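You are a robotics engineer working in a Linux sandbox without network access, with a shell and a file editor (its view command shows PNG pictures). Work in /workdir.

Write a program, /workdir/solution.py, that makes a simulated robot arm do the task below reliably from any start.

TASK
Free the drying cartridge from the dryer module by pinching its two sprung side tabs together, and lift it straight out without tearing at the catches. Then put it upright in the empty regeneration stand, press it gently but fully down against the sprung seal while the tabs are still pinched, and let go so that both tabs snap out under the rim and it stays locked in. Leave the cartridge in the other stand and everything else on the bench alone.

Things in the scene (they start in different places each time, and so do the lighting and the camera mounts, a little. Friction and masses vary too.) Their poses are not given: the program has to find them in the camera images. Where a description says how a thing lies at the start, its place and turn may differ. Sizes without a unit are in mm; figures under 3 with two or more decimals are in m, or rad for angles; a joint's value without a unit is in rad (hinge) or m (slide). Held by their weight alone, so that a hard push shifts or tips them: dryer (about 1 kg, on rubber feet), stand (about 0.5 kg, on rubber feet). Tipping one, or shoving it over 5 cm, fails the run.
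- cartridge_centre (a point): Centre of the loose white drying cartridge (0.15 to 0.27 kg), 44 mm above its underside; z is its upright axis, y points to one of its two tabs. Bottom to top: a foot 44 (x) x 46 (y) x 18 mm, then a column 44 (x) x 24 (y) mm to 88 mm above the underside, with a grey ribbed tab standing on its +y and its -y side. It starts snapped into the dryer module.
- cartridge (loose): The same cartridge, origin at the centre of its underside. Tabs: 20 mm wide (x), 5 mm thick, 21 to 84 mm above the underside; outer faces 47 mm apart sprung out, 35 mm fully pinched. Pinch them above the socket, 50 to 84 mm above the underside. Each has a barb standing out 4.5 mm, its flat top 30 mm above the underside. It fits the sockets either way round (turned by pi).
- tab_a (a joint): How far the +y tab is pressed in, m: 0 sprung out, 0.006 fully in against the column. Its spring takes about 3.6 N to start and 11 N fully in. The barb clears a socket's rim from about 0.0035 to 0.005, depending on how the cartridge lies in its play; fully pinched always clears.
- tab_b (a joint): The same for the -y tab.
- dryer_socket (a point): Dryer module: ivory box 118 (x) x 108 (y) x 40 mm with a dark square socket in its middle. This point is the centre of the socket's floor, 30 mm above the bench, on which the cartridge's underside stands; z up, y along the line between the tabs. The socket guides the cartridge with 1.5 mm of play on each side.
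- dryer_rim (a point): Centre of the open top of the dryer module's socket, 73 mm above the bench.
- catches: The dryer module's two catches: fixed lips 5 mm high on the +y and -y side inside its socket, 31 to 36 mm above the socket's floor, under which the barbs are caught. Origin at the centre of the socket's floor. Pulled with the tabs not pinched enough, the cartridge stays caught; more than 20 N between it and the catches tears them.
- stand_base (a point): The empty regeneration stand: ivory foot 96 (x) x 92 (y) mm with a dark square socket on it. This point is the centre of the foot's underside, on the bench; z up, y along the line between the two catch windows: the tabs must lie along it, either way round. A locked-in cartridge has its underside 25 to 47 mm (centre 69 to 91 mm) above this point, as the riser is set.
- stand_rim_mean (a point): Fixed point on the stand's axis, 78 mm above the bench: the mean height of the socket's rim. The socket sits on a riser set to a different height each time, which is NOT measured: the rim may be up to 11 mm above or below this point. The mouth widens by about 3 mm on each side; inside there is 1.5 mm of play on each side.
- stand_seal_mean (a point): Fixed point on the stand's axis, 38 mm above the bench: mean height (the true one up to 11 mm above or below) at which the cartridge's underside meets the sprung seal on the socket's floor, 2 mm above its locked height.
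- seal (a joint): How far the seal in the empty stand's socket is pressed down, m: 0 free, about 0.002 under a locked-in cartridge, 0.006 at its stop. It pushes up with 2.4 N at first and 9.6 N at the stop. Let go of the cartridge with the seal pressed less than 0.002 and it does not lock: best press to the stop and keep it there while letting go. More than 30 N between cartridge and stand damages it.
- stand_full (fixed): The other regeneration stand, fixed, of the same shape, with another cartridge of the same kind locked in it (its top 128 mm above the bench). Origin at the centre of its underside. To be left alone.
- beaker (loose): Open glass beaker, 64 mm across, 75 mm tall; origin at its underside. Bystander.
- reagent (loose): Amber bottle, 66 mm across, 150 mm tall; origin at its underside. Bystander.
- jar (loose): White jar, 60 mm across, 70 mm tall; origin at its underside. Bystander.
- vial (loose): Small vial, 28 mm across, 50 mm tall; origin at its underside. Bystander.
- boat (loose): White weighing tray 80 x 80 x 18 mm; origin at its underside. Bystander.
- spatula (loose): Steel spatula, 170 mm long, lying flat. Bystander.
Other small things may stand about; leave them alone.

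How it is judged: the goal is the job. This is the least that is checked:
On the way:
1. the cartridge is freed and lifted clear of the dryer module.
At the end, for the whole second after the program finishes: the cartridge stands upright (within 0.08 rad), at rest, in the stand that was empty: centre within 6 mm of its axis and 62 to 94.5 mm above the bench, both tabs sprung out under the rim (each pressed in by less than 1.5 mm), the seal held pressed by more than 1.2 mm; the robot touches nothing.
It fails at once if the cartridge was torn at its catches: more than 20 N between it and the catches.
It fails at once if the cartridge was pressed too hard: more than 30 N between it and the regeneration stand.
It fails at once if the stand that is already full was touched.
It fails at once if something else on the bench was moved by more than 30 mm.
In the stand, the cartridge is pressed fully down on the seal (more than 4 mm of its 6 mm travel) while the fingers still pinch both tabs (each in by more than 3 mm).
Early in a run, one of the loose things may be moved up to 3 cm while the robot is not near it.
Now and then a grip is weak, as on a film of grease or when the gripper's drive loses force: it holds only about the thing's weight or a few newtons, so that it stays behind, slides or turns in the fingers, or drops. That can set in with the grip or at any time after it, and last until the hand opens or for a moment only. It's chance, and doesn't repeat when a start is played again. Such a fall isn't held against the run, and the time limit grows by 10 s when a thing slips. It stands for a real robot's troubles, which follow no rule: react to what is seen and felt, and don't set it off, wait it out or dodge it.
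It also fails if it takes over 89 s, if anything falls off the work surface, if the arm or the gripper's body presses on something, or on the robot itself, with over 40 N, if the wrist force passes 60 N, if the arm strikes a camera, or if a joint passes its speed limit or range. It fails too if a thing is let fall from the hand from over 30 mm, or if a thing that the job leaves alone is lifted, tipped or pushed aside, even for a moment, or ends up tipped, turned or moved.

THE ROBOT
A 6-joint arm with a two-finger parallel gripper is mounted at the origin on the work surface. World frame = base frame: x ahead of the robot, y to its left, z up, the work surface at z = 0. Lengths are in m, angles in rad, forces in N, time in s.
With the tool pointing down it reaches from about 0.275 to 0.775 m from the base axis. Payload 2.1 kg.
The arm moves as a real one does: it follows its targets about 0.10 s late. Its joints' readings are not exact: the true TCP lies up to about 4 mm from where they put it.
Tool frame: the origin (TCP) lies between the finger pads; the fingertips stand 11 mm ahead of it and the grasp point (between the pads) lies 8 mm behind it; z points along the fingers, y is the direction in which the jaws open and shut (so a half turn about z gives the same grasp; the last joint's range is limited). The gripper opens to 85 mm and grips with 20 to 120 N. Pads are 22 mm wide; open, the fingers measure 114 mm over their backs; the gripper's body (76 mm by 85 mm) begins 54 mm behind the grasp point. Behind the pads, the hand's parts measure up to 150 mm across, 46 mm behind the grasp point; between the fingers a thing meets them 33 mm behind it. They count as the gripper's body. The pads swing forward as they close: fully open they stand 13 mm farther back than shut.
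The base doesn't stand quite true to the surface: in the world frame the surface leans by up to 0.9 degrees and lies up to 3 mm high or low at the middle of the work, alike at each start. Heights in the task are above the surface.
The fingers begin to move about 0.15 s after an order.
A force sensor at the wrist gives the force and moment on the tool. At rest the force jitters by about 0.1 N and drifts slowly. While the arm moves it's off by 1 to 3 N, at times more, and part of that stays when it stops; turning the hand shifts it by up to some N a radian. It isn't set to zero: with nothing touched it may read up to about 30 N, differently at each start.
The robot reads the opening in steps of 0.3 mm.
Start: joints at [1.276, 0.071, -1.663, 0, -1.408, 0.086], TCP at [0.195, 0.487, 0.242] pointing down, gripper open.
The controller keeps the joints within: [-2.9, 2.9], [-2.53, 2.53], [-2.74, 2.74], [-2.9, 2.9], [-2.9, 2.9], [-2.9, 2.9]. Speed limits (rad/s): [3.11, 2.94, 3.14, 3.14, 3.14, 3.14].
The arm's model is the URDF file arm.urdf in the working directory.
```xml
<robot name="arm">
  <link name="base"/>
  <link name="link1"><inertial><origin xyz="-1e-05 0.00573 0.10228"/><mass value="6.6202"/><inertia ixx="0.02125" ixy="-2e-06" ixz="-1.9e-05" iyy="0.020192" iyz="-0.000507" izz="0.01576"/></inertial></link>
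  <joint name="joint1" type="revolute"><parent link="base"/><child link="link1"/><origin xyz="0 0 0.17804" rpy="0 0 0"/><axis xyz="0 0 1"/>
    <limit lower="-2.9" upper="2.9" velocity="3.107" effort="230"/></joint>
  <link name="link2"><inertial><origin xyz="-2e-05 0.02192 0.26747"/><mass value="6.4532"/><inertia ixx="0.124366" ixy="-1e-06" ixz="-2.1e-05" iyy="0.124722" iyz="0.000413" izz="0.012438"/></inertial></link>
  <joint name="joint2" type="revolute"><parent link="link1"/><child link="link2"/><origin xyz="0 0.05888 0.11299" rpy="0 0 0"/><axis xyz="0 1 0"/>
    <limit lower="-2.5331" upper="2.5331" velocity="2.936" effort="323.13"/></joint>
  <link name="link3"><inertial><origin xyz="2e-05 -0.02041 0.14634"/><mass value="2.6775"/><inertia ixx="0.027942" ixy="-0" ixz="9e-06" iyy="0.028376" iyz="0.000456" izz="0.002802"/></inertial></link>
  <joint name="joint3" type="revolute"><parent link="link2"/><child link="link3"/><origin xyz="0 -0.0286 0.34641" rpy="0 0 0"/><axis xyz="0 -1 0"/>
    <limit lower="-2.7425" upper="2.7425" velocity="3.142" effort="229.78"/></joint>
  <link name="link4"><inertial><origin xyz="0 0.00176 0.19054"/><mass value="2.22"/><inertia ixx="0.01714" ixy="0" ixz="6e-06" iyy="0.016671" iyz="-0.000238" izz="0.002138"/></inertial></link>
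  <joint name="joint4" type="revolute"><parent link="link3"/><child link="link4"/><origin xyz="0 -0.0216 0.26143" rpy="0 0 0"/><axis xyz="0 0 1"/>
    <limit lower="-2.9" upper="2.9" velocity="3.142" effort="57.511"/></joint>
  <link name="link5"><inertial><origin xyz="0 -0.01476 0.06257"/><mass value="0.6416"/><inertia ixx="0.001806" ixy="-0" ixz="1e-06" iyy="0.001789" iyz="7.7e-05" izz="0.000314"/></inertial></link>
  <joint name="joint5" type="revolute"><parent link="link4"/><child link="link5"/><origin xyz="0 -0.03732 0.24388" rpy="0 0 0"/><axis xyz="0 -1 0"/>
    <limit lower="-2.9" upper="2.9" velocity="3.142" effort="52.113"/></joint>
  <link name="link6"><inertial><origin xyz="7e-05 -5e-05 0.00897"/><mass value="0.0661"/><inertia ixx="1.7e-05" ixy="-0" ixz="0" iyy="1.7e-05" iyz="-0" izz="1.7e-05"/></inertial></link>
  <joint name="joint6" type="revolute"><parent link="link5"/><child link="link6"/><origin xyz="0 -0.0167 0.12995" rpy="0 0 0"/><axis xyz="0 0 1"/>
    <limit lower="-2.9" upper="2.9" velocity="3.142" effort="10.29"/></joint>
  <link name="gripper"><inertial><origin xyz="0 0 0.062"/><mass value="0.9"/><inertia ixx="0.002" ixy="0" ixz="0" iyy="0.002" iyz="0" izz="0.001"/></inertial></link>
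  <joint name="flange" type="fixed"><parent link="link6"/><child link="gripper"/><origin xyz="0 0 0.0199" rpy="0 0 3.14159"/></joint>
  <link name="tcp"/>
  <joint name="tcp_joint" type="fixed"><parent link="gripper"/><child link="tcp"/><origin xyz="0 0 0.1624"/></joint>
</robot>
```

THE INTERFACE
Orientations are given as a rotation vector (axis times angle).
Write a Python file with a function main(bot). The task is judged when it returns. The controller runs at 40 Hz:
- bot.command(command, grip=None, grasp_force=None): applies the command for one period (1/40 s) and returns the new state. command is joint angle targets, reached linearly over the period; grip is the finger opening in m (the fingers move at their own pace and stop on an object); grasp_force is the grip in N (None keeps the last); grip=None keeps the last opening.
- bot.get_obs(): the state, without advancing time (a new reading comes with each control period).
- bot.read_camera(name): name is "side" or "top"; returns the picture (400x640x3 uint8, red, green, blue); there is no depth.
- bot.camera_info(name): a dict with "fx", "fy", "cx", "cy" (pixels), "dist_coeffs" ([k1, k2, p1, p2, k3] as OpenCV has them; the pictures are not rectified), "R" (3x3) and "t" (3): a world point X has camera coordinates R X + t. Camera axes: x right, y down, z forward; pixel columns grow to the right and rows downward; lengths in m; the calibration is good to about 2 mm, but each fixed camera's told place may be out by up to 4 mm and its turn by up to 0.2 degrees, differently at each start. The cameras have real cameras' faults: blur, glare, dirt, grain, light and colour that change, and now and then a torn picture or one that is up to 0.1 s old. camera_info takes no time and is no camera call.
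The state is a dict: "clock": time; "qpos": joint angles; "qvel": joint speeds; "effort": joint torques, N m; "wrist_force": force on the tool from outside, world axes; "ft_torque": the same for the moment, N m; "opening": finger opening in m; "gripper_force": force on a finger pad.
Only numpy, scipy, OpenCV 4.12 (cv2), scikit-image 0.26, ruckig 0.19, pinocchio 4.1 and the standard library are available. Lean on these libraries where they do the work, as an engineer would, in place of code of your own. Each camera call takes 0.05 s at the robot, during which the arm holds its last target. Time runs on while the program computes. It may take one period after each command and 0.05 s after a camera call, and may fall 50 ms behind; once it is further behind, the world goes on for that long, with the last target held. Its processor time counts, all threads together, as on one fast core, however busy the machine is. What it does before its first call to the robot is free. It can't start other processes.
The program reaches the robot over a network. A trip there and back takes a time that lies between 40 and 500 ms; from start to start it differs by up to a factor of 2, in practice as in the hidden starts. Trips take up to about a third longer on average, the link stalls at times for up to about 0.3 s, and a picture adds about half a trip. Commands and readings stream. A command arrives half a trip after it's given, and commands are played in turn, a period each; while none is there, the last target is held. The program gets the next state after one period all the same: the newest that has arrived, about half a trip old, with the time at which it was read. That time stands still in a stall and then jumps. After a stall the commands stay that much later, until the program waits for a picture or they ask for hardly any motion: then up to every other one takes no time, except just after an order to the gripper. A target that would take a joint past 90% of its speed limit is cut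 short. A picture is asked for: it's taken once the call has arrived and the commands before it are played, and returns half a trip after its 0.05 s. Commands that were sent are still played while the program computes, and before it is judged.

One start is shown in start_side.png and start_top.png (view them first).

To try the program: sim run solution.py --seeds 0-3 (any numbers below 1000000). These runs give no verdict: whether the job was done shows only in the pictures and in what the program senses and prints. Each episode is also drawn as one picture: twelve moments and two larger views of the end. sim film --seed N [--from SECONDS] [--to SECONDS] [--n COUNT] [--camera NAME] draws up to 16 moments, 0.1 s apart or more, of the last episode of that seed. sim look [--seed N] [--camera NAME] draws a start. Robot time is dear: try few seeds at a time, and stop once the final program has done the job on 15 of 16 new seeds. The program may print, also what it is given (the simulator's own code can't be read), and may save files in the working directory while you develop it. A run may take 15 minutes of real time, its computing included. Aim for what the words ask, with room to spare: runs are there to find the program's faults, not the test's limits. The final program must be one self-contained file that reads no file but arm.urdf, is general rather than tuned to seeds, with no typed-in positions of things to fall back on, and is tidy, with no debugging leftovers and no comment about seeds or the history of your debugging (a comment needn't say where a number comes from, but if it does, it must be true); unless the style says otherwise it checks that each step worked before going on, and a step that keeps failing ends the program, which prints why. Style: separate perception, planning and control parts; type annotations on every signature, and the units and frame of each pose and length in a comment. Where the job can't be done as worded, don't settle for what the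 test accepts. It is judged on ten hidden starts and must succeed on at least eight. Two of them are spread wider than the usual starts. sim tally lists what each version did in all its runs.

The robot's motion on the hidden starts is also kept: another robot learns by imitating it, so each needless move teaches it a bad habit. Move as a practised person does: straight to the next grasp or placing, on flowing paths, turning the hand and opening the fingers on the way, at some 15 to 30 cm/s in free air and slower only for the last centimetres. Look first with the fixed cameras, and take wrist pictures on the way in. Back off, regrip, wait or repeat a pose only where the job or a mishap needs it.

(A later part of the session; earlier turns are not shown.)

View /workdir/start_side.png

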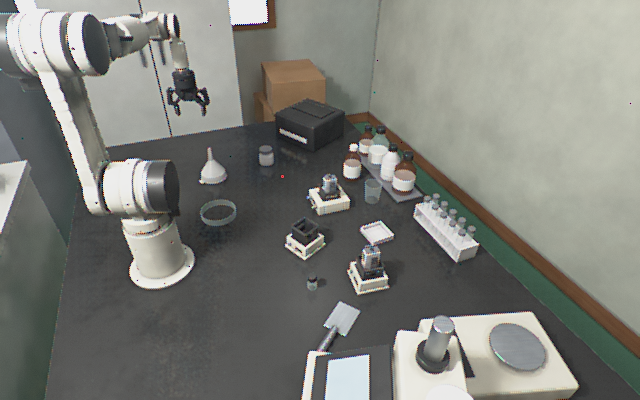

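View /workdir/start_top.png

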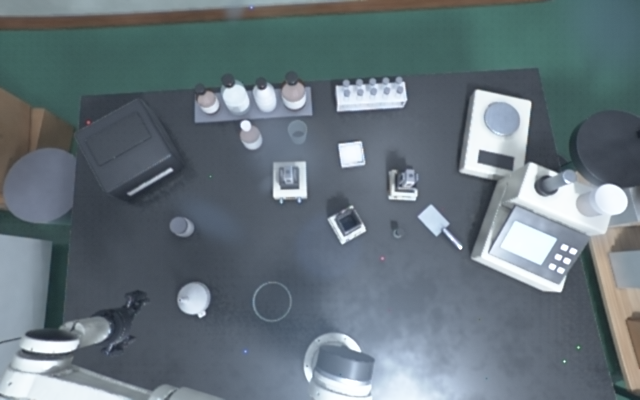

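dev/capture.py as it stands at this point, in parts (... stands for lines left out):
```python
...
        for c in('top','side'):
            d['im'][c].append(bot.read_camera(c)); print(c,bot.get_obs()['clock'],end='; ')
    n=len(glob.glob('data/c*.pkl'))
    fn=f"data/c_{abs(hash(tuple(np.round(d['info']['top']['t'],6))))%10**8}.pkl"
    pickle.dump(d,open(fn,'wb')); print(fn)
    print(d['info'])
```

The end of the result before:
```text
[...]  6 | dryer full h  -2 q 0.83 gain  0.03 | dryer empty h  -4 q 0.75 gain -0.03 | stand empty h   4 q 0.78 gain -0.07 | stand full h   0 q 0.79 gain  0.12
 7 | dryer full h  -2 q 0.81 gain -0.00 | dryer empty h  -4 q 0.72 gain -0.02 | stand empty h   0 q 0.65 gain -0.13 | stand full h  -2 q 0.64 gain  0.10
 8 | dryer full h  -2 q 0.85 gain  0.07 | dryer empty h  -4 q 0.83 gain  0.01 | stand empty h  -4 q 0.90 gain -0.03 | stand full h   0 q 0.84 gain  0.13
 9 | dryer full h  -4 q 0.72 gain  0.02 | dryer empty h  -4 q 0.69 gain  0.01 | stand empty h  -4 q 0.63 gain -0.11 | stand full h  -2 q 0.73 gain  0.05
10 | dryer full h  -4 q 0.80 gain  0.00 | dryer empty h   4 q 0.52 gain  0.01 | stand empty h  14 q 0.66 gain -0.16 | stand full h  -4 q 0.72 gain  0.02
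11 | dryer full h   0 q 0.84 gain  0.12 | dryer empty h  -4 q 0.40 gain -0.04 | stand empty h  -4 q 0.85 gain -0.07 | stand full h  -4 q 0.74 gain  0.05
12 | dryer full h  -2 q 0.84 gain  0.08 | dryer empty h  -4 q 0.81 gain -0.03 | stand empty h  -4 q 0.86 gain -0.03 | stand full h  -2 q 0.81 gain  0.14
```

```bash
cd /workdir; python3 - <<'E'
def sub(f,a,b):
    s=open(f).read(); assert a in s,(f,a); open(f,'w').write(s.replace(a,b,1))
def between(f,a,b,new):
    s=open(f).read(); i=s.index(a); j=s.index(b,i) if b else len(s); open(f,'w').write(s[:i]+new+s[j:])
A,B,C,D,E,F,G=['parts/'+n+'.py' for n in('a_head','b_models','c_fit','d_scene','e_plan','f_control','g_job')]
sub(A,"FULL_STAND_TOP = 0.128\n",""); sub(A,"CARTRIDGE_HEIGHT = 0.088\n","CARTRIDGE_WEIGHT = 2.0  # about\n"); sub(A,"SOCKET_PLAY = 0.0015\n","")
sub(B,"box(22, 14, -10, 45, BLACK, y=-24.5)","box(22, 7, -10, 35, BLACK, y=-21)")
sub(B,"FULL_STAND = Shape.of(full_stand_faces())\n","FULL_STAND = Shape.of(full_stand_faces())\nCARTRIDGE = Shape.of(box(44, 46, 0, 18, 1.1 * WHITE) + column_faces(0, 21))\nCARTRIDGE_HEAD = Shape.of(column_faces(0, 46))      # the part that stands out of a socket\n")
between(D,"KINDS =","def refine",'''GOOD_FIT = 0.35                 # least quality of a fit that is believed
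CAMERA_TURN_SIGMA = 0.002       # rad
CAMERA_SHIFT_SIGMA = 0.0025     # m
PIXEL_SIGMA = {"top": 0.15, "side": 0.3}
MOVED = 0.003                   # m: a thing seen this far from its last place has been moved
RIGID = {"dryer": DRYER, "full stand": FULL_STAND, "cartridge": CARTRIDGE}


@dataclass(frozen=True)
class Thing:
    """Something upright: the middle of its underside (m, world), its yaw (rad) and, for the
    empty stand, how far the riser is above its mean (m)."""
    kind: str
    base: Array
    yaw: float
    riser: float = 0.0

    def shape(self) -> Shape:
        own = empty_stand(self.riser) if self.kind == "empty stand" else RIGID[self.kind]
        return own.placed(self.base, turn(self.yaw))

    def changed(self, by: Sequence[float]) -> Thing:
        """The thing moved by (x, y) in m, turned by by[2] rad, its riser raised by by[3] m."""
        return Thing(self.kind, self.base + [by[0], by[1], 0], self.yaw + by[2], self.riser + by[3])

    def distance(self, other: Thing) -> float:
        """Level distance (m)."""
        return float(np.linalg.norm((self.base - other.base)[:2]))


@dataclass
class Scene:
    """The cameras, corrected to agree with each other, and the things as they see them."""
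    cameras: dict[str, Camera]
    dryer: Thing
    stand: Thing
    full_stand: Thing
    first_top: View

    def dryer_floor(self) -> Array:
        """The middle of the floor of the dryer's socket (m, world)."""
        return self.dryer.base + DRYER_FLOOR * UP

    def stand_rim(self) -> Array:
        """The middle of the empty stand's rim (m, world)."""
        return self.stand.base + (STAND_RIM + self.stand.riser) * UP

    def stand_seal(self) -> Array:
        """The middle of the empty stand's seal when it is free (m, world)."""
        return self.stand.base + (STAND_SEAL + self.stand.riser) * UP


''')
between(D,"def candidates","def measure",'''def candidates(top: View, kind: str, yaws: Array, count: int) -> list[tuple[float, Thing]]:
    """The best few places for a kind of thing within the arm's reach, with their scores."""
    found = []
    for x, y, yaw in itertools.product((0.35, 0.51, 0.67), np.arange(-0.4, 0.41, 0.16), yaws):
        guess = Thing(kind, np.array([x, y, 0.0]), yaw)
        score, move = search(top, guess.shape(), 31)
        found.append((score, replace(guess, base=guess.base + move)))
    best: list[tuple[float, Thing]] = []
    for score, thing in sorted(found, key=lambda pair: -pair[0]):
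        if len(best) < count and all(thing.distance(other) > 0.04 for _, other in best):
            best.append((score, thing))
    return best


def detect(top: View) -> list[Thing]:
    """Rough poses of the dryer, the empty and the full stand: the best choice with no overlap."""
    yaws = np.radians(np.arange(-36, 45, 18))       # they look much alike every quarter turn
    options = [candidates(top, kind, yaws, 4) for kind in ("dryer", "empty stand", "full stand")]
    choices = [choice for choice in itertools.product(*options)
               if all(a.distance(b) > 0.09 for (_, a), (_, b) in itertools.combinations(choice, 2))]
    best = max(choices, key=lambda choice: sum(score for score, _ in choice), default=())
    return [thing for _, thing in best]


''')
sub(D,'''        return sum(np.log(1 - quality_of(view, thing.changed((0, 0, angle, 0)).shape()))
                   for view, thing in ((top, above), (side, aside)))''','''        facing_robot = 0.1 * np.cos(above.yaw + angle)      # only decides a near tie
        return sum(np.log(1 - quality_of(view, thing.changed((0, 0, angle, 0)).shape()))
                   for view, thing in ((top, above), (side, aside))) - facing_robot''')
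sub(D,'''           ) -> tuple[dict[str, Camera], list[Thing]]:
    """The likeliest cameras and things, given both views and how far each may be out."""''','''           ) -> tuple[dict[str, Camera], list[Thing], float]:
    """The likeliest cameras and things given both views, and the chi-square that is left."""''')
between(D,"    true, bases = unpack(least_squares",None,'''    result = least_squares(residuals, np.zeros(15 + rough.size), method="lm", ftol=1e-4)
    true, bases = unpack(result.x)
    return true, [replace(s["top"][0], base=base) for s, base in zip(seen, bases)], 2 * result.cost


def survey(views: dict[str, View]) -> Scene | None:
    """The scene in a picture from each camera, or None if they are unclear or disagree."""
    seen = [measure(views, rough) for rough in detect(views["top"])]
    if not seen or any(quality < GOOD_FIT for s in seen[:2] for _, quality in s.values()):
        return None
    cameras, things, chi_square = adjust({name: view.camera for name, view in views.items()}, seen)
    if chi_square > 60:
        return None
    return Scene(cameras, *things, replace(views["top"], camera=cameras["top"]))


def follow(view: View, thing: Thing) -> Thing | None:
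    """The thing where it stands now, or None if the picture does not show it."""
    now, quality = refine(view, thing, 15)
    if quality < GOOD_FIT:
        return None
    return now if now.distance(thing) > MOVED else thing


def see_held(side: View, stand: Thing, underside: Array, yaw: float) -> tuple[Array, float] | None:
    """How far the held cartridge is from where it should be (m, world), and its pitch (rad).

    The camera does not see depth: being low in the picture is put down to a slide in the
    fingers. A slide or a turn no larger than the fit's own scatter is taken as none.
    """
    sight = (underside - side.camera.centre) / np.linalg.norm(underside - side.camera.centre)
    across = np.cross(sight, UP) / np.linalg.norm(np.cross(sight, UP))
    axes = np.array([across, UP])
    facing = nearest_half_turn(yaw, np.arctan2(-sight[0], sight[1]))
    backdrop = stand.shape()

    def build(x: Array) -> Shape:
        cartridge = PINCHED.placed(underside + x[:2] @ axes, turn(facing, x[2]))
        finger = NEAR_FINGER.placed(underside + GRIP_HEIGHT * UP + x[3:] @ axes, turn(facing))
        return backdrop.behind(cartridge).behind(finger)

    starts = [np.array([0, -slide, 0, 0, 0]) for slide in np.arange(0, 0.021, 0.005)]
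    start = max(starts, key=lambda x: quality_of(side, build(x)))
    (aside, up, pitch, _, _), quality = fit(side, build, start, np.array([MM, MM, 0.02, MM, MM]), 7)
    if quality < GOOD_FIT or abs(aside) > 0.015:
        return None
    return (aside * across + up * UP * (1 if up < -0.003 else 0.2),
            pitch * np.cos(facing - yaw) if abs(pitch) > 0.07 else 0.0)


def find_cartridge(views: dict[str, View], scene: Scene) -> tuple[str, Thing] | None:
    """Where a lost cartridge stands upright: in the "dryer", in the "stand" or on the "bench"."""
    top, side = views["top"], views["side"]
    for _, rough in candidates(top, "cartridge", np.radians(np.arange(-80, 90, 20)), 10):
        if min(rough.distance(t) for t in (scene.dryer, scene.stand, scene.full_stand)) > 0.07:
            thing, quality = refine(top, rough, 2)
            is_new = quality_of(scene.first_top, thing.shape()) < quality - 0.2
            aside, side_quality = refine(side, thing, 2)
            if is_new and quality > 0.6 and side_quality > GOOD_FIT and aside.distance(thing) < 0.008:
                return "bench", thing
    seats = {"dryer": Thing("cartridge", scene.dryer_floor(), scene.dryer.yaw),
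             "stand": Thing("cartridge", scene.stand_seal(), scene.stand.yaw)}
    scores = {name: search(top, CARTRIDGE_HEAD.placed(seat.base, turn(seat.yaw)), 1)[0]
              for name, seat in seats.items()}
    name = max(scores, key=scores.__getitem__)
    return (name, seats[name]) if scores[name] > 0.4 else None


''')
sub(E,"NEAR_SPEED = 0.12           # m/s, beside the cartridge\n","")
sub(E,"def stroke(change: Array, speed: float = FREE_SPEED)","def stroke(change: Array)")
sub(E,"[speed], [ACC","[FREE_SPEED], [ACC"); sub(E,"def upward(height: float, speed: float = FREE_SPEED)","def upward(height: float)"); sub(E,"0, 0]), speed)","0, 0]))")
sub(E,"def stroke(",'''def gripping(underside: Array, yaw: float, now: float) -> Array:
    """The hand pose on the tabs of a cartridge (its underside in m, world; yaws in rad)."""
    return np.r_[underside + GRIP_HEIGHT * UP, hand_yaw(yaw, underside, now), 0.0]


def raised(pose: Array, height: float) -> Array:
    """The hand pose higher by height (m)."""
    return pose + [0, 0, height, 0, 0]


def stroke(''')
between(E,"def arch","def pad_lag",'''def straight(start: Array, goal: Array) -> Array:
    """Hand poses along the line from start to goal."""
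    return start + stroke(goal - start)


def arch(start: Array, goal: Array, top: float, plumb: float) -> Array:
    """Hand poses from start up to the height top (m), across and down to goal, in one flow.

    The hand rises by plumb (m) before it begins to move sideways and to turn.
    """
    top = max(top, start[2], goal[2])
    rise, fall = upward(top - start[2]), upward(goal[2] - top)
    across = stroke((goal - start) * [1, 1, 0, 1, 1])
    begin = int(np.sum(rise[:, 2] < plumb))
    return start + overlay((0, rise), (begin, across), (max(begin + len(across) + 4 - len(fall), 0), fall))


''')
sub(F,"MOUTH = (-0.003, 0.007)     #","MOUTH = (-0.002, 0.009)     #")
sub(F,"TRIES = 5\n","SENSOR_TO_TCP = 0.1624      # m\n")
sub(F,'''    def wait_for(''','''    def hold(self, seconds: float, grip: float | None = None) -> None:
        for _ in range(round(seconds / PERIOD)):
            self.step(grip=grip)

    def wait_for(''')
between(F,"def touch_tabs",None,'''def is_pinched(robot: Robot) -> bool:
    """Whether the fingers hold both tabs fully in (the pads give by some mm)."""
    return robot.pad_force > FIRM_PAD_FORCE and SQUEEZE + 0.001 < robot.opening < TABS_IN


def check_held(robot: Robot) -> None:
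    if robot.pad_force < PAD_TOUCH or robot.opening < SQUEEZE + 0.001:
        raise Mishap("the cartridge slipped out of the fingers", robot.position)


def touch_tabs(robot: Robot, goal: Array) -> tuple[float, Array]:
    """Lower the open hand to goal, around the cartridge, and close it until a pad meets a tab.

    Returns how far the cartridge is from the hand's middle along the jaws (m), and the wrench
    read just before the touch.
    """
    descent, before = straight(robot.pose, goal), robot.wrench
    untouched = deque([before], maxlen=4)
    for k in range(len(descent) + round(3 / PERIOD)):
        pose, grip = descent[min(k, len(descent) - 1)], robot.grip
        if abs(pose[2] - goal[2]) < 0.01:       # the fingertips are beside the tabs
            grip -= (0.06 if grip > 0.064 else 0.028) * PERIOD
        robot.step(pose, max(grip, min(TABS_OUT, robot.opening) - 0.002, SQUEEZE))
        if robot.wrench[2] - before[2] > 20:
            raise Mishap("the hand landed on something")
        if robot.pad_force < PAD_TOUCH:
            untouched.append(robot.wrench)
        elif k >= len(descent):
            zero = np.mean(untouched, 0)
            moment = (robot.wrench - zero)[3:] @ turn(goal[3])[:, 0]
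            return np.sign(moment) * max(robot.opening - TABS_OUT, 0) / 2, zero
    raise Mishap("the fingers closed on nothing")


def squeeze(robot: Robot, sideways: float) -> None:
    """Centre the hand on the tabs (a move of sideways, m, along the jaws) and press them in.

    The hand rises as the pads swing forward, so that they do not ram the cartridge down.
    """
    robot.run(robot.pose + stroke(np.r_[sideways * turn(robot.pose[3])[:, 1], 0, 0]))
    start, first = robot.pose, robot.grip
    for grip in np.linspace(first, SQUEEZE, 15)[1:]:
        swing = pad_lag(min(first, TABS_OUT)) - pad_lag(min(grip, TABS_OUT))
        robot.step(raised(start, swing), grip)


def check_pinched(robot: Robot) -> None:
    if not robot.wait_for(lambda: is_pinched(robot), 1.2):
        raise Mishap("the tabs were not pinched fully in", robot.position)


def step_off_rim(robot: Robot, felt: Array) -> None:
    """Unload the cartridge and shift it away from the edge on which the wrench felt acts."""
    lever, height = SENSOR_TO_TCP + GRIP_HEIGHT, robot.position[2]
    edge = np.array([-(felt[4] + lever * felt[0]), felt[3] - lever * felt[1]])
    aside = stroke(np.r_[-0.003 * edge / np.linalg.norm(edge), 0, 0, 0])
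    robot.run(robot.pose + overlay((0, upward(height + 0.002 - robot.pose[2])), (5, aside)))
    robot.wait_for(lambda: robot.position[2] > height + 0.0015, 1.0)


def lowering_speed(depth: float, ordered: float, load: float, push: float) -> float:
    """How fast (m/s) to lower the cartridge, whose underside is depth (m) below the rim.

    The readings come late, so the force is bounded by how far the ordered depth may lead: a
    little at the mouth, and further in by the seal's travel that the load (N) shows to be left,
    plus what the servos give under push (N).
    """
    if load > (PRESS_FORCE if depth > SEAL_ZONE else 7):
        return 0.0
    if depth < MOUTH[1]:
        limit = max(MOUTH[0], depth) + MOUTH_LEAD
        pace = 0.008 + np.sqrt(0.3 * max(MOUTH[0] - ordered, 0))
    else:
        travel_left = np.clip((SEAL_AT_STOP - load) / SEAL_RATE, 0, SEAL_TRAVEL)
        limit, pace = depth + travel_left + push / ARM_STIFFNESS, 0.022
    return float(np.clip((limit - ordered) / 0.08, 0, pace))


def press_home(robot: Robot, at_rim: Array, zero: Array) -> None:
    """Lower the cartridge into the stand, yielding sideways, and press the seal to its stop.

    at_rim is the hand pose with the cartridge's underside in the middle of the rim; zero is the
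    wrench read with the cartridge hanging free.
    """
    aligning = np.diff(stroke((at_rim - robot.pose) * [1, 1, 0, 1, 1]), axis=0, prepend=0)
    recent: deque[tuple[float, float]] = deque(maxlen=round(0.8 / PERIOD))      # depth, load
    speed, push, blocks, pressed = 0.0, PRESS_FORCE + 1, 0, 0
    for k in range(round(25 / PERIOD)):
        check_held(robot)
        depth, felt = at_rim[2] - robot.position[2], robot.wrench - zero
        pressed = pressed + 1 if depth > SEAL_ZONE and felt[2] > PRESS_FORCE else 0
        if pressed >= 3 and is_pinched(robot):
            return
        if depth > STOP_DEPTH + 0.006 or (depth > 0.016 and not is_pinched(robot)):
            raise Mishap("the grip gave way in the stand", robot.position)

        recent.append((depth, felt[2]))
        stalled = len(recent) == recent.maxlen and depth - recent[0][0] < 0.0004
        if stalled and depth < SEAL_ZONE and min(load for _, load in recent) > 4:
            if depth > MOUTH[1] + 0.004:
                raise Mishap("the cartridge jammed in the stand", robot.position)
            blocks += 1
            if blocks > 4:
                raise Failure("the cartridge will not go into the stand's mouth")
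            step_off_rim(robot, felt)
            recent.clear()
            continue

        if depth > SEAL_ZONE and felt[2] > SEAL_AT_STOP:
            push = min(push + 6 * PERIOD, 20)
        wanted = lowering_speed(depth, at_rim[2] - robot.pose[2], felt[2], push)
        speed = min(wanted, speed + 0.3 * PERIOD) if k > len(aligning) - 14 else 0.0
        yielding = np.clip(0.0005 * (felt[:2] - np.clip(felt[:2], -1, 1)), -0.004, 0.004)
        move = np.r_[yielding * (depth > MOUTH[0]), -speed, 0, 0] * PERIOD
        robot.step(robot.pose + move + (aligning[k] if k < len(aligning) else 0))
    raise Failure("the seal could not be pressed down")


def let_go(robot: Robot) -> None:
    """Open the fingers, keeping the seal down, withdraw, and check that both tabs sprang out.

    A tab that the rim holds in stops following its pad, and the pads then feel too little.
    """
    start, shares = robot.pose, []

    def feel_tabs() -> None:
        if TABS_OUT - 0.0045 < robot.opening < TABS_OUT - 0.0015:
            shares.append(robot.pad_force / (TAB_PRELOAD + TAB_RATE * (TABS_OUT - robot.opening) / 2))

    for grip in np.r_[np.linspace(0.03, 0.049, 20), np.linspace(0.051, 0.066, 7)]:
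        swing = pad_lag(np.clip(grip, TABS_IN, TABS_OUT)) - pad_lag(TABS_IN)
        robot.step(raised(start, -0.6 * swing), grip)
        feel_tabs()
    robot.run(robot.pose + upward(ABOVE_CARTRIDGE), feel_tabs)
    for _ in range(round(1.5 / PERIOD)):
        if robot.opening > 0.06:
            break
        robot.step()
        feel_tabs()
    if shares and np.median(shares) < 0.7:
        raise Mishap("the tabs did not snap out under the rim", start[:3])


''')
sub(F,"FIRM_PAD_FORCE","PAD_TOUCH = 0.15            # N: a pad force above this is a touch\nFIRM_PAD_FORCE")
sub(F,"SENSOR_TO_TCP = ","STOP_DEPTH = STAND_RIM - STAND_SEAL + SEAL_TRAVEL   # m below the rim\nSEAL_ZONE = STOP_DEPTH - 0.018                      # m below the rim: deeper, a load is the seal's\nSENSOR_TO_TCP = ")
sub(A,'''    """A step did not work; the job can be taken up again."""
''','''    """A step did not work, but the job can be taken up again."""

    def __init__(self, message: str, tcp: Array | None = None) -> None:
        super().__init__(message)
        self.tcp = tcp      # m, world: where the hand last had the cartridge, if it did
''')
between(G,"class Job",None,'''TRIES = 5


class Job:
    """The steps of the job, and how it is taken up again after a mishap."""

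    def __init__(self, robot: Robot) -> None:
        self.robot, self.home = robot, robot.pose
        self.scene = self.first_look()

    def first_look(self) -> Scene:
        cameras = {name: Camera.of(self.robot.bot.camera_info(name)) for name in ("top", "side")}
        for _ in range(TRIES):
            scene = survey({name: self.robot.look(name, camera) for name, camera in cameras.items()})
            if scene:
                return scene
        raise Failure("the dryer and the empty stand cannot be made out")

    def look(self, name: str) -> View:
        return self.robot.look(name, self.scene.cameras[name])

    def find_again(self, thing: Thing) -> tuple[Thing, View]:
        """A thing as the side camera shows it now; a move has to show in two pictures."""
        for _ in range(TRIES):
            view = self.look("side")
            now = follow(view, thing)
            if now is thing:
                return thing, view
            thing = now or thing
        raise Failure(f"the {thing.kind} cannot be made out any more")

    def carry_height(self) -> float:
        """The TCP's height (m, world) at which the cartridge clears everything on the bench."""
        return self.scene.dryer.base[2] + CARRY_HEIGHT + GRIP_HEIGHT

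    def reach_for_dryer(self) -> Thing:
        """Bring the open hand above the cartridge and see that the dryer is still there."""
        robot, scene = self.robot, self.scene
        above = raised(gripping(scene.dryer_floor(), scene.dryer.yaw, robot.pose[3]), ABOVE_CARTRIDGE)
        robot.step(grip=OPEN)
        robot.run(straight(robot.pose, above))
        scene.dryer, _ = self.find_again(scene.dryer)
        return Thing("cartridge", scene.dryer_floor(), scene.dryer.yaw)

    def move_to_stand(self, cartridge: Thing) -> None:
        """Pinch the cartridge, lift it out, carry it over and press it into the stand."""
        robot, scene = self.robot, self.scene
        sideways, _ = touch_tabs(robot, gripping(cartridge.base, cartridge.yaw, robot.pose[3]))
        squeeze(robot, sideways)
        scene.stand = follow(self.look("top"), scene.stand) or scene.stand
        check_pinched(robot)

        hold = robot.pose[:3] - cartridge.base      # m, world: from the underside to the TCP
        hover = scene.stand_rim() + ABOVE_RIM * UP
        goal = np.r_[hover + hold, hand_yaw(scene.stand.yaw, hover, robot.pose[3]), 0.0]
        robot.run(arch(robot.pose, goal, self.carry_height(), DRYER_RIM - DRYER_FLOOR + 0.01),
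                  lambda: check_held(robot))
        robot.hold(0.2)

        scene.stand, view = self.find_again(scene.stand)
        check_held(robot)
        error, pitch = (see_held(view, scene.stand, hover, goal[3])
                        or see_held(self.look("side"), scene.stand, hover, goal[3])
                        or (np.zeros(3), 0.0))
        yaw = nearest_half_turn(scene.stand.yaw, goal[3])
        hold = turn(yaw, -pitch) @ turn(goal[3]).T @ (hold - error)
        press_home(robot, np.r_[scene.stand_rim() + hold, yaw, -pitch], robot.wrench)

    def press_again(self, cartridge: Thing) -> None:
        """Pinch the cartridge where it stands in the stand and press it down.

        It may rest on the seal or hang higher on its barbs, so it is taken as in between.
        """
        robot, raised_by = self.robot, 0.006
        goal = raised(gripping(cartridge.base, cartridge.yaw, robot.pose[3]), raised_by)
        sideways, zero = touch_tabs(robot, goal)
        squeeze(robot, sideways)
        check_pinched(robot)
        at_rim = raised(robot.pose, STAND_RIM - STAND_SEAL - raised_by)
        press_home(robot, at_rim, zero - CARTRIDGE_WEIGHT * np.r_[UP, 0, 0, 0])

    def recover(self, mishap: Mishap) -> tuple[str, Thing]:
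        """Open the hand and bring it back to the cartridge; returns where that now is."""
        robot, scene = self.robot, self.scene
        robot.hold(0.3, OPEN)
        if mishap.tcp is not None:
            for name, seat, yaw in (("stand", scene.stand_seal(), scene.stand.yaw),
                                    ("dryer", scene.dryer_floor(), scene.dryer.yaw)):
                from_seat = mishap.tcp - seat - GRIP_HEIGHT * UP
                if np.linalg.norm(from_seat[:2]) < 0.015 and from_seat[2] < 0.06:
                    return name, self.go_back(Thing("cartridge", seat, yaw))
        robot.run(arch(robot.pose, self.home, self.carry_height(), 0.05))
        for _ in range(TRIES):
            found = find_cartridge({name: self.look(name) for name in scene.cameras}, scene)
            if found:
                if found[1].distance(scene.full_stand) < 0.11:
                    raise Failure("the cartridge fell too near the full stand to be picked up")
                return found[0], self.go_back(found[1])
        raise Failure("the cartridge fell and is not standing upright anywhere in sight")

    def go_back(self, cartridge: Thing) -> Thing:
        """Bring the open hand above the cartridge, unless it is still around it."""
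        robot = self.robot
        above = raised(gripping(cartridge.base, cartridge.yaw, robot.pose[3]), ABOVE_CARTRIDGE)
        away = np.linalg.norm((above - robot.pose)[:2])
        if away > 0.1:
            robot.run(arch(robot.pose, above, self.carry_height(), 0.0))
        elif robot.pose[2] > above[2]:
            robot.run(straight(robot.pose, above))
        robot.wait_for(lambda: robot.opening > OPEN - 0.003, 1.0)
        return cartridge

    def run(self) -> None:
        place, cartridge = "dryer", self.reach_for_dryer()
        for tries_left in reversed(range(TRIES)):
            try:
                if place == "stand":
                    self.press_again(cartridge)
                else:
                    self.move_to_stand(cartridge)
                let_go(self.robot)
                return
            except Mishap as mishap:
                if not tries_left:
                    raise Failure(f"{mishap}, at the last of {TRIES} tries") from mishap
                print(f"Mishap: {mishap}.")
                place, cartridge = self.recover(mishap)


KINEMATICS = Kinematics()


def main(bot: Any) -> None:
    try:
        Job(Robot(bot, KINEMATICS)).run()
        print("The cartridge is locked in the stand.")
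    except Failure as failure:
        print(f"Gave up: {failure}.")
''')
E
cat > dev/capture.py <<'E'
import numpy as np, pickle
def main(bot):
    d={'info':{c:bot.camera_info(c) for c in('side','top')},'im':{c:[bot.read_camera(c)] for c in('top','side')}}
    fn=f"data/c_{abs(hash(tuple(np.round(d['info']['top']['t'],6))))%10**8}.pkl"
    pickle.dump(d,open(fn,'wb')); print(fn)
E
sim run dev/capture.py --seeds 16-47 > /tmp/cap.txt; awk '/^seed [0-9]+:/{s=$2; sub(":","",s)} /data\/c_/{print "mv",$1,"data/s" s ".pkl"}' /tmp/cap.txt | sh
sed -i 's|^def gray(im).*|def gray(im): return S.View.of(None,im).grey|' dev/common.py
cat > dev/tperc.py <<'E'
from common import *
from multiprocessing import Pool
def job(s):
    V=load(s); cams={c:V[c].camera for c in V}
    r=S.detect(V['top']); seen=[S.measure(V,x) for x in r]; tc,th,chi=S.adjust(cams,seen)
    line=f'{s:2d} chi {chi:4.1f}'
    for m,x in zip(seen,th):
        mf=[sum(np.log(1-S.quality_of(V[c],m[c][0].changed((0,0,a*np.pi/2,0)).shape())) for c in cams) for a in range(4)]
        line+=f' | {x.base[0]*1e3:4.0f} {x.base[1]*1e3:4.0f} {x.yaw:5.2f} q {m["top"][1]:.2f} {m["side"][1]:.2f} m {min(mf[1],mf[3])-mf[0]:.2f}'
    t=seen[1]['side'][0]; hs=np.arange(-9,17,2); m=np.array([np.log(1-S.quality_of(V['side'],S.replace(t,riser=h*1e-3).shape())) for h in hs])
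    sc=lambda t,k: max(S.search(V['top'],S.replace(t,kind=k,riser=.004).shape(),3)[0] for _ in[0])
    a,b=seen[1]['top'][0],seen[2]['top'][0]
    top=S.replace(V['top'],camera=tc['top']); hd=[S.search(top,S.CARTRIDGE_HEAD.placed(t.base+[0,0,z],S.turn(t.yaw)),1)[0] for t,z in zip(th,(.03,.038+th[1].riser,.04))]
    return line+f' h {th[1].riser*1e3:5.1f} hm {m[abs(hs-t.riser*1e3)>5.5].min()-m.min():.2f} ef {sc(a,"empty stand")+sc(b,"full stand")-sc(b,"empty stand")-sc(a,"full stand"):.2f} head {np.array(hd)}'
with Pool(4) as P: print('\n'.join(P.map(job,range(48))))
E
export OMP_NUM_THREADS=1 OPENBLAS_NUM_THREADS=1; python3 dev/tperc.py
```

```text
 0 chi  3.3 |  487  264 -0.58 q 0.83 0.71 m 1.44 |  600 -226 -0.60 q 0.94 0.83 m 1.02 |  471   37 -0.40 q 0.85 0.81 m 0.69 h   4.7 hm 0.26 ef 0.26 head [ 0.26 -0.09  0.51]
 1 chi  8.4 |  441  356  0.53 q 0.91 0.72 m 1.85 |  484  -35  0.05 q 0.93 0.84 m 1.02 |  581 -193 -0.04 q 0.90 0.67 m 0.77 h   2.0 hm 0.44 ef 0.33 head [ 0.18 -0.13  0.73]
 2 chi  2.1 |  532  138 -0.49 q 0.88 0.72 m 1.42 |  521 -356 -0.41 q 0.90 0.84 m 1.09 |  402 -148  0.16 q 0.86 0.64 m 0.55 h   8.8 hm 0.68 ef 0.31 head [ 0.19 -0.1   0.43]
 3 chi  2.6 |  544  146  0.09 q 0.83 0.65 m 1.26 |  560 -274  0.03 q 0.86 0.75 m 1.01 |  468 -100  0.55 q 0.83 0.60 m 0.60 h   7.8 hm 0.46 ef 0.35 head [ 0.32 -0.11  0.44]
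 4 chi  2.1 |  499  125 -0.51 q 0.92 0.83 m 2.28 |  468 -101 -0.04 q 0.85 0.87 m 0.52 |  551 -295 -0.16 q 0.86 0.81 m 0.61 h  13.2 hm 0.30 ef 0.32 head [ 0.31 -0.11  0.63]
 5 chi  5.7 |  481  322 -0.27 q 0.85 0.71 m 1.56 |  586 -309 -0.32 q 0.94 0.84 m 1.44 |  453  -93  0.41 q 0.86 0.72 m 0.67 h   4.6 hm 0.63 ef 0.29 head [ 0.25 -0.07  0.46]
 6 chi  1.3 |  579  275 -0.14 q 0.91 0.85 m 2.24 |  497 -181  0.41 q 0.85 0.86 m 0.97 |  427  -27  0.35 q 0.85 0.79 m 0.65 h  -2.7 hm 0.42 ef 0.31 head [ 0.13 -0.07  0.42]
 7 chi  1.6 |  540  320 -0.33 q 0.80 0.82 m 1.44 |  505  -66 -0.27 q 0.87 0.80 m 0.86 |  582 -274  0.07 q 0.82 0.60 m 0.34 h  10.6 hm 0.41 ef 0.29 head [ 0.1  -0.13  0.72]
 8 chi  3.4 |  456  275  0.35 q 0.90 0.84 m 2.12 |  557 -291 -0.30 q 0.88 0.93 m 1.07 |  443  -68 -0.10 q 0.87 0.81 m 0.67 h   6.8 hm 0.42 ef 0.31 head [ 0.38 -0.25  0.46]
 9 chi  9.0 |  634  238  0.32 q 0.77 0.73 m 1.25 |  601 -180 -0.52 q 0.90 0.85 m 0.67 |  493    4  0.35 q 0.79 0.71 m 0.42 h   8.3 hm 0.32 ef 0.27 head [ 0.37 -0.08  0.53]
10 chi  4.0 |  526  145 -0.42 q 0.89 0.81 m 2.07 |  443   -2 -0.19 q 0.91 0.85 m 0.65 |  561 -226  0.52 q 0.88 0.76 m 0.79 h  10.6 hm 0.18 ef 0.31 head [ 0.29 -0.06  0.53]
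11 chi  2.3 |  565  250 -0.56 q 0.80 0.85 m 1.97 |  494  -13  0.01 q 0.88 0.92 m 0.86 |  587 -241  0.35 q 0.77 0.76 m 0.61 h   4.2 hm 0.47 ef 0.25 head [0.27 0.01 0.59]
12 chi  4.6 |  545  371 -0.39 q 0.85 0.85 m 2.05 |  525   11  0.04 q 0.88 0.90 m 0.46 |  587 -233 -0.08 q 0.75 0.76 m 0.30 h  13.3 hm 0.44 ef 0.31 head [ 0.3  -0.15  0.65]
13 chi  4.7 |  439  284 -0.29 q 0.86 0.77 m 1.67 |  562  -18  0.38 q 0.88 0.82 m 1.00 |  623 -262 -0.10 q 0.88 0.66 m 0.47 h  -4.6 hm 0.69 ef 0.31 head [ 0.24 -0.06  0.68]
14 chi  4.6 |  563  133  0.44 q 0.87 0.82 m 1.95 |  411 -161 -0.52 q 0.84 0.89 m 0.61 |  532 -359  0.01 q 0.69 0.68 m 0.34 h   7.5 hm 0.44 ef 0.31 head [ 0.3  -0.1   0.72]
15 chi  3.1 |  479  139 -0.54 q 0.89 0.80 m 1.89 |  465  -84  0.41 q 0.88 0.89 m 0.97 |  580 -300  0.49 q 0.61 0.82 m 0.43 h  -2.0 hm 0.37 ef 0.30 head [ 0.3  -0.26  0.36]
16 chi  2.5 |  386  296 -0.18 q 0.88 0.70 m 2.03 |  456   14  0.24 q 0.90 0.94 m 1.44 |  572 -204  0.59 q 0.75 0.78 m 0.58 h  -2.0 hm 0.55 ef 0.28 head [ 0.41 -0.13  0.53]
17 chi  7.1 |  409  111 -0.16 q 0.89 0.78 m 2.14 |  453  -69  0.13 q 0.95 0.80 m 0.98 |  524 -215 -0.56 q 0.91 0.79 m 0.93 h   6.7 hm 0.42 ef 0.32 head [ 0.46 -0.1   0.52]
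18 chi  1.7 |  466  286 -0.50 q 0.84 0.80 m 1.88 |  409 -155  0.28 q 0.84 0.86 m 0.85 |  544 -314 -0.57 q 0.83 0.86 m 0.82 h   8.8 hm 0.44 ef 0.37 head [ 0.39 -0.27  0.51]
19 chi  2.9 |  384  272 -0.52 q 0.90 0.81 m 2.33 |  523  -48 -0.06 q 0.92 0.90 m 0.63 |  640 -278  0.15 q 0.74 0.79 m 0.48 h   3.3 hm 0.44 ef 0.26 head [ 0.41 -0.05  0.61]
20 chi  1.4 |  388  179  0.03 q 0.89 0.82 m 2.16 |  526 -313 -0.27 q 0.85 0.85 m 0.41 |  440  -87  0.36 q 0.78 0.88 m 0.76 h   3.6 hm 0.01 ef 0.31 head [ 0.44 -0.09  0.44]
21 chi  8.2 |  574  242 -0.50 q 0.77 0.76 m 0.96 |  576 -186  0.19 q 0.84 0.68 m 0.68 |  464   50  0.23 q 0.76 0.68 m 0.24 h  -1.3 hm 0.29 ef 0.35 head [ 0.18 -0.04  0.39]
22 chi  1.5 |  519   45  0.18 q 0.80 0.69 m 1.31 |  411 -118 -0.54 q 0.91 0.87 m 0.87 |  546 -339  0.35 q 0.80 0.62 m 0.43 h  -4.9 hm 0.74 ef 0.30 head [ 0.3  -0.04  0.56]
23 chi  3.6 |  507  300 -0.47 q 0.88 0.75 m 1.61 |  557  -99 -0.18 q 0.82 0.80 m 0.23 |  626 -307 -0.15 q 0.53 0.71 m 0.31 h   7.4 hm 0.34 ef 0.33 head [ 0.26 -0.2   0.59]
24 chi 11.3 |  556  193  0.01 q 0.87 0.72 m 1.56 |  575 -392 -0.10 q 0.92 0.84 m 0.98 |  452 -136  0.13 q 0.84 0.55 m 0.41 h  -0.5 hm 0.33 ef 0.30 head [ 0.24 -0.07  0.55]
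25 chi  3.8 |  556   80 -0.16 q 0.89 0.79 m 1.98 |  591 -346  0.51 q 0.67 0.83 m 0.43 |  467 -175  0.04 q 0.79 0.72 m 0.38 h  12.5 hm 0.41 ef 0.32 head [ 0.25 -0.25  0.54]
26 chi  3.4 |  450  109  0.25 q 0.90 0.78 m 2.29 |  523  -93 -0.19 q 0.88 0.88 m 0.80 |  656 -276 -0.29 q 0.90 0.81 m 0.71 h  10.4 hm 0.51 ef 0.29 head [ 0.4  -0.1   0.59]
27 chi  4.9 |  597  283 -0.21 q 0.84 0.85 m 1.70 |  502   64 -0.37 q 0.86 0.87 m 0.85 |  646 -151 -0.17 q 0.72 0.47 m 0.21 h  -0.8 hm 0.17 ef 0.35 head [ 0.17 -0.12  0.55]
28 chi  4.5 |  541  191 -0.56 q 0.90 0.86 m 2.08 |  434 -117  0.38 q 0.87 0.77 m 0.42 |  560 -367 -0.18 q 0.64 0.71 m 0.29 h   5.3 hm 0.24 ef 0.26 head [ 0.22 -0.32  0.55]
29 chi  3.7 |  552  215 -0.28 q 0.82 0.80 m 1.49 |  465  -86  0.14 q 0.91 0.72 m 0.71 |  632 -255 -0.38 q 0.88 0.63 m 0.57 h   2.1 hm 0.22 ef 0.35 head [ 0.18 -0.11  0.57]
30 chi  2.5 |  428  111  0.12 q 0.87 0.82 m 2.11 |  599 -357  0.18 q 0.80 0.91 m 0.85 |  458 -139  0.32 q 0.86 0.83 m 0.58 h   9.2 hm 0.30 ef 0.35 head [ 0.38 -0.19  0.44]
31 chi  8.7 |  640   39 -0.04 q 0.89 0.65 m 1.66 |  447  -52  0.57 q 0.90 0.90 m 1.34 |  540 -260 -0.48 q 0.89 0.77 m 0.81 h  -0.5 hm 0.56 ef 0.29 head [ 0.31 -0.22  0.51]
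32 chi  3.7 |  575  166 -0.22 q 0.89 0.76 m 1.70 |  537 -241  0.06 q 0.94 0.85 m 1.38 |  441  -59  0.07 q 0.92 0.64 m 0.95 h  -3.2 hm 0.66 ef 0.28 head [0.12 0.1  0.53]
33 chi  3.2 |  609  223 -0.30 q 0.90 0.84 m 2.06 |  502  -15 -0.54 q 0.82 0.90 m 1.09 |  606 -233  0.32 q 0.86 0.61 m 0.59 h  -7.1 hm 0.45 ef 0.28 head [0.13 0.   0.64]
34 chi  1.7 |  418  270  0.19 q 0.86 0.71 m 1.60 |  563 -324  0.21 q 0.72 0.78 m 0.70 |  439  -67  0.60 q 0.84 0.79 m 0.60 h  -2.2 hm 0.31 ef 0.36 head [ 0.33 -0.19  0.32]
35 chi  5.5 |  500  107  0.53 q 0.90 0.83 m 2.36 |  578 -363 -0.40 q 0.85 0.90 m 0.71 |  459 -120 -0.54 q 0.85 0.77 m 0.58 h   5.9 hm 0.48 ef 0.28 head [ 0.28 -0.11  0.52]
36 chi  0.9 |  575  198 -0.11 q 0.86 0.81 m 1.79 |  450  -39 -0.11 q 0.87 0.81 m 0.70 |  583 -196 -0.28 q 0.71 0.68 m 0.30 h   2.9 hm 0.32 ef 0.30 head [ 0.29 -0.12  0.57]
37 chi  2.8 |  405  195  0.24 q 0.80 0.71 m 1.35 |  542 -362  0.25 q 0.92 0.85 m 1.20 |  428 -163 -0.37 q 0.88 0.80 m 0.80 h   9.3 hm 0.42 ef 0.32 head [ 0.38 -0.03  0.6 ]
38 chi  0.9 |  554   62  0.17 q 0.85 0.77 m 1.80 |  425 -169 -0.51 q 0.85 0.88 m 0.78 |  552 -365  0.03 q 0.44 0.69 m 0.12 h   1.5 hm 0.26 ef 0.26 head [ 0.26 -0.11  0.43]
39 chi  4.0 |  399  264 -0.23 q 0.88 0.72 m 1.88 |  475 -376  0.20 q 0.59 0.67 m 0.20 |  409 -144 -0.03 q 0.69 0.71 m 0.22 h  16.1 hm 0.15 ef 0.34 head [ 0.36 -0.35  0.44]
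40 chi  6.6 |  477  184 -0.53 q 0.88 0.76 m 1.79 |  610 -271 -0.47 q 0.94 0.83 m 1.02 |  498  -24 -0.22 q 0.89 0.76 m 0.72 h  11.1 hm 0.47 ef 0.28 head [ 0.33 -0.15  0.54]
41 chi  4.9 |  620  260  0.40 q 0.86 0.82 m 1.86 |  448   24  0.44 q 0.85 0.86 m 0.95 |  558 -195  0.57 q 0.70 0.67 m 0.39 h  -4.0 hm 0.66 ef 0.27 head [ 0.31 -0.11  0.52]
42 chi  1.3 |  596  167  0.24 q 0.87 0.65 m 1.55 |  649 -188  0.52 q 0.79 0.71 m 0.64 |  508   -2 -0.32 q 0.82 0.61 m 0.25 h  -3.6 hm 0.26 ef 0.30 head [ 0.26 -0.    0.44]
43 chi  6.9 |  533   35  0.41 q 0.88 0.63 m 1.71 |  534 -304  0.48 q 0.93 0.85 m 1.08 |  432  -88 -0.59 q 0.87 0.55 m 0.31 h  14.5 hm 0.38 ef 0.27 head [ 0.38 -0.15  0.51]
44 chi  4.3 |  400  280  0.57 q 0.82 0.65 m 1.19 |  633 -196 -0.10 q 0.91 0.79 m 1.14 |  507   -5 -0.58 q 0.88 0.71 m 0.54 h  12.7 hm 0.51 ef 0.31 head [ 0.29 -0.11  0.5 ]
45 chi  5.4 |  550  138  0.37 q 0.83 0.63 m 1.25 |  442   35  0.41 q 0.86 0.69 m 0.44 |  571 -182 -0.04 q 0.87 0.79 m 0.61 h  11.6 hm 0.10 ef 0.34 head [ 0.29 -0.06  0.69]
46 chi  1.3 |  520  250  0.15 q 0.91 0.79 m 2.17 |  594 -300 -0.00 q 0.83 0.89 m 0.93 |  467  -52  0.33 q 0.85 0.78 m 0.60 h  -4.8 hm 0.38 ef 0.33 head [ 0.21 -0.17  0.51]
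47 chi  7.2 |  458  133 -0.48 q 0.89 0.78 m 1.97 |  497  -73  0.35 q 0.86 0.79 m 0.78 |  608 -240 -0.08 q 0.75 0.58 m 0.43 h   9.8 hm 0.59 ef 0.31 head [ 0.31 -0.14  0.74]
```

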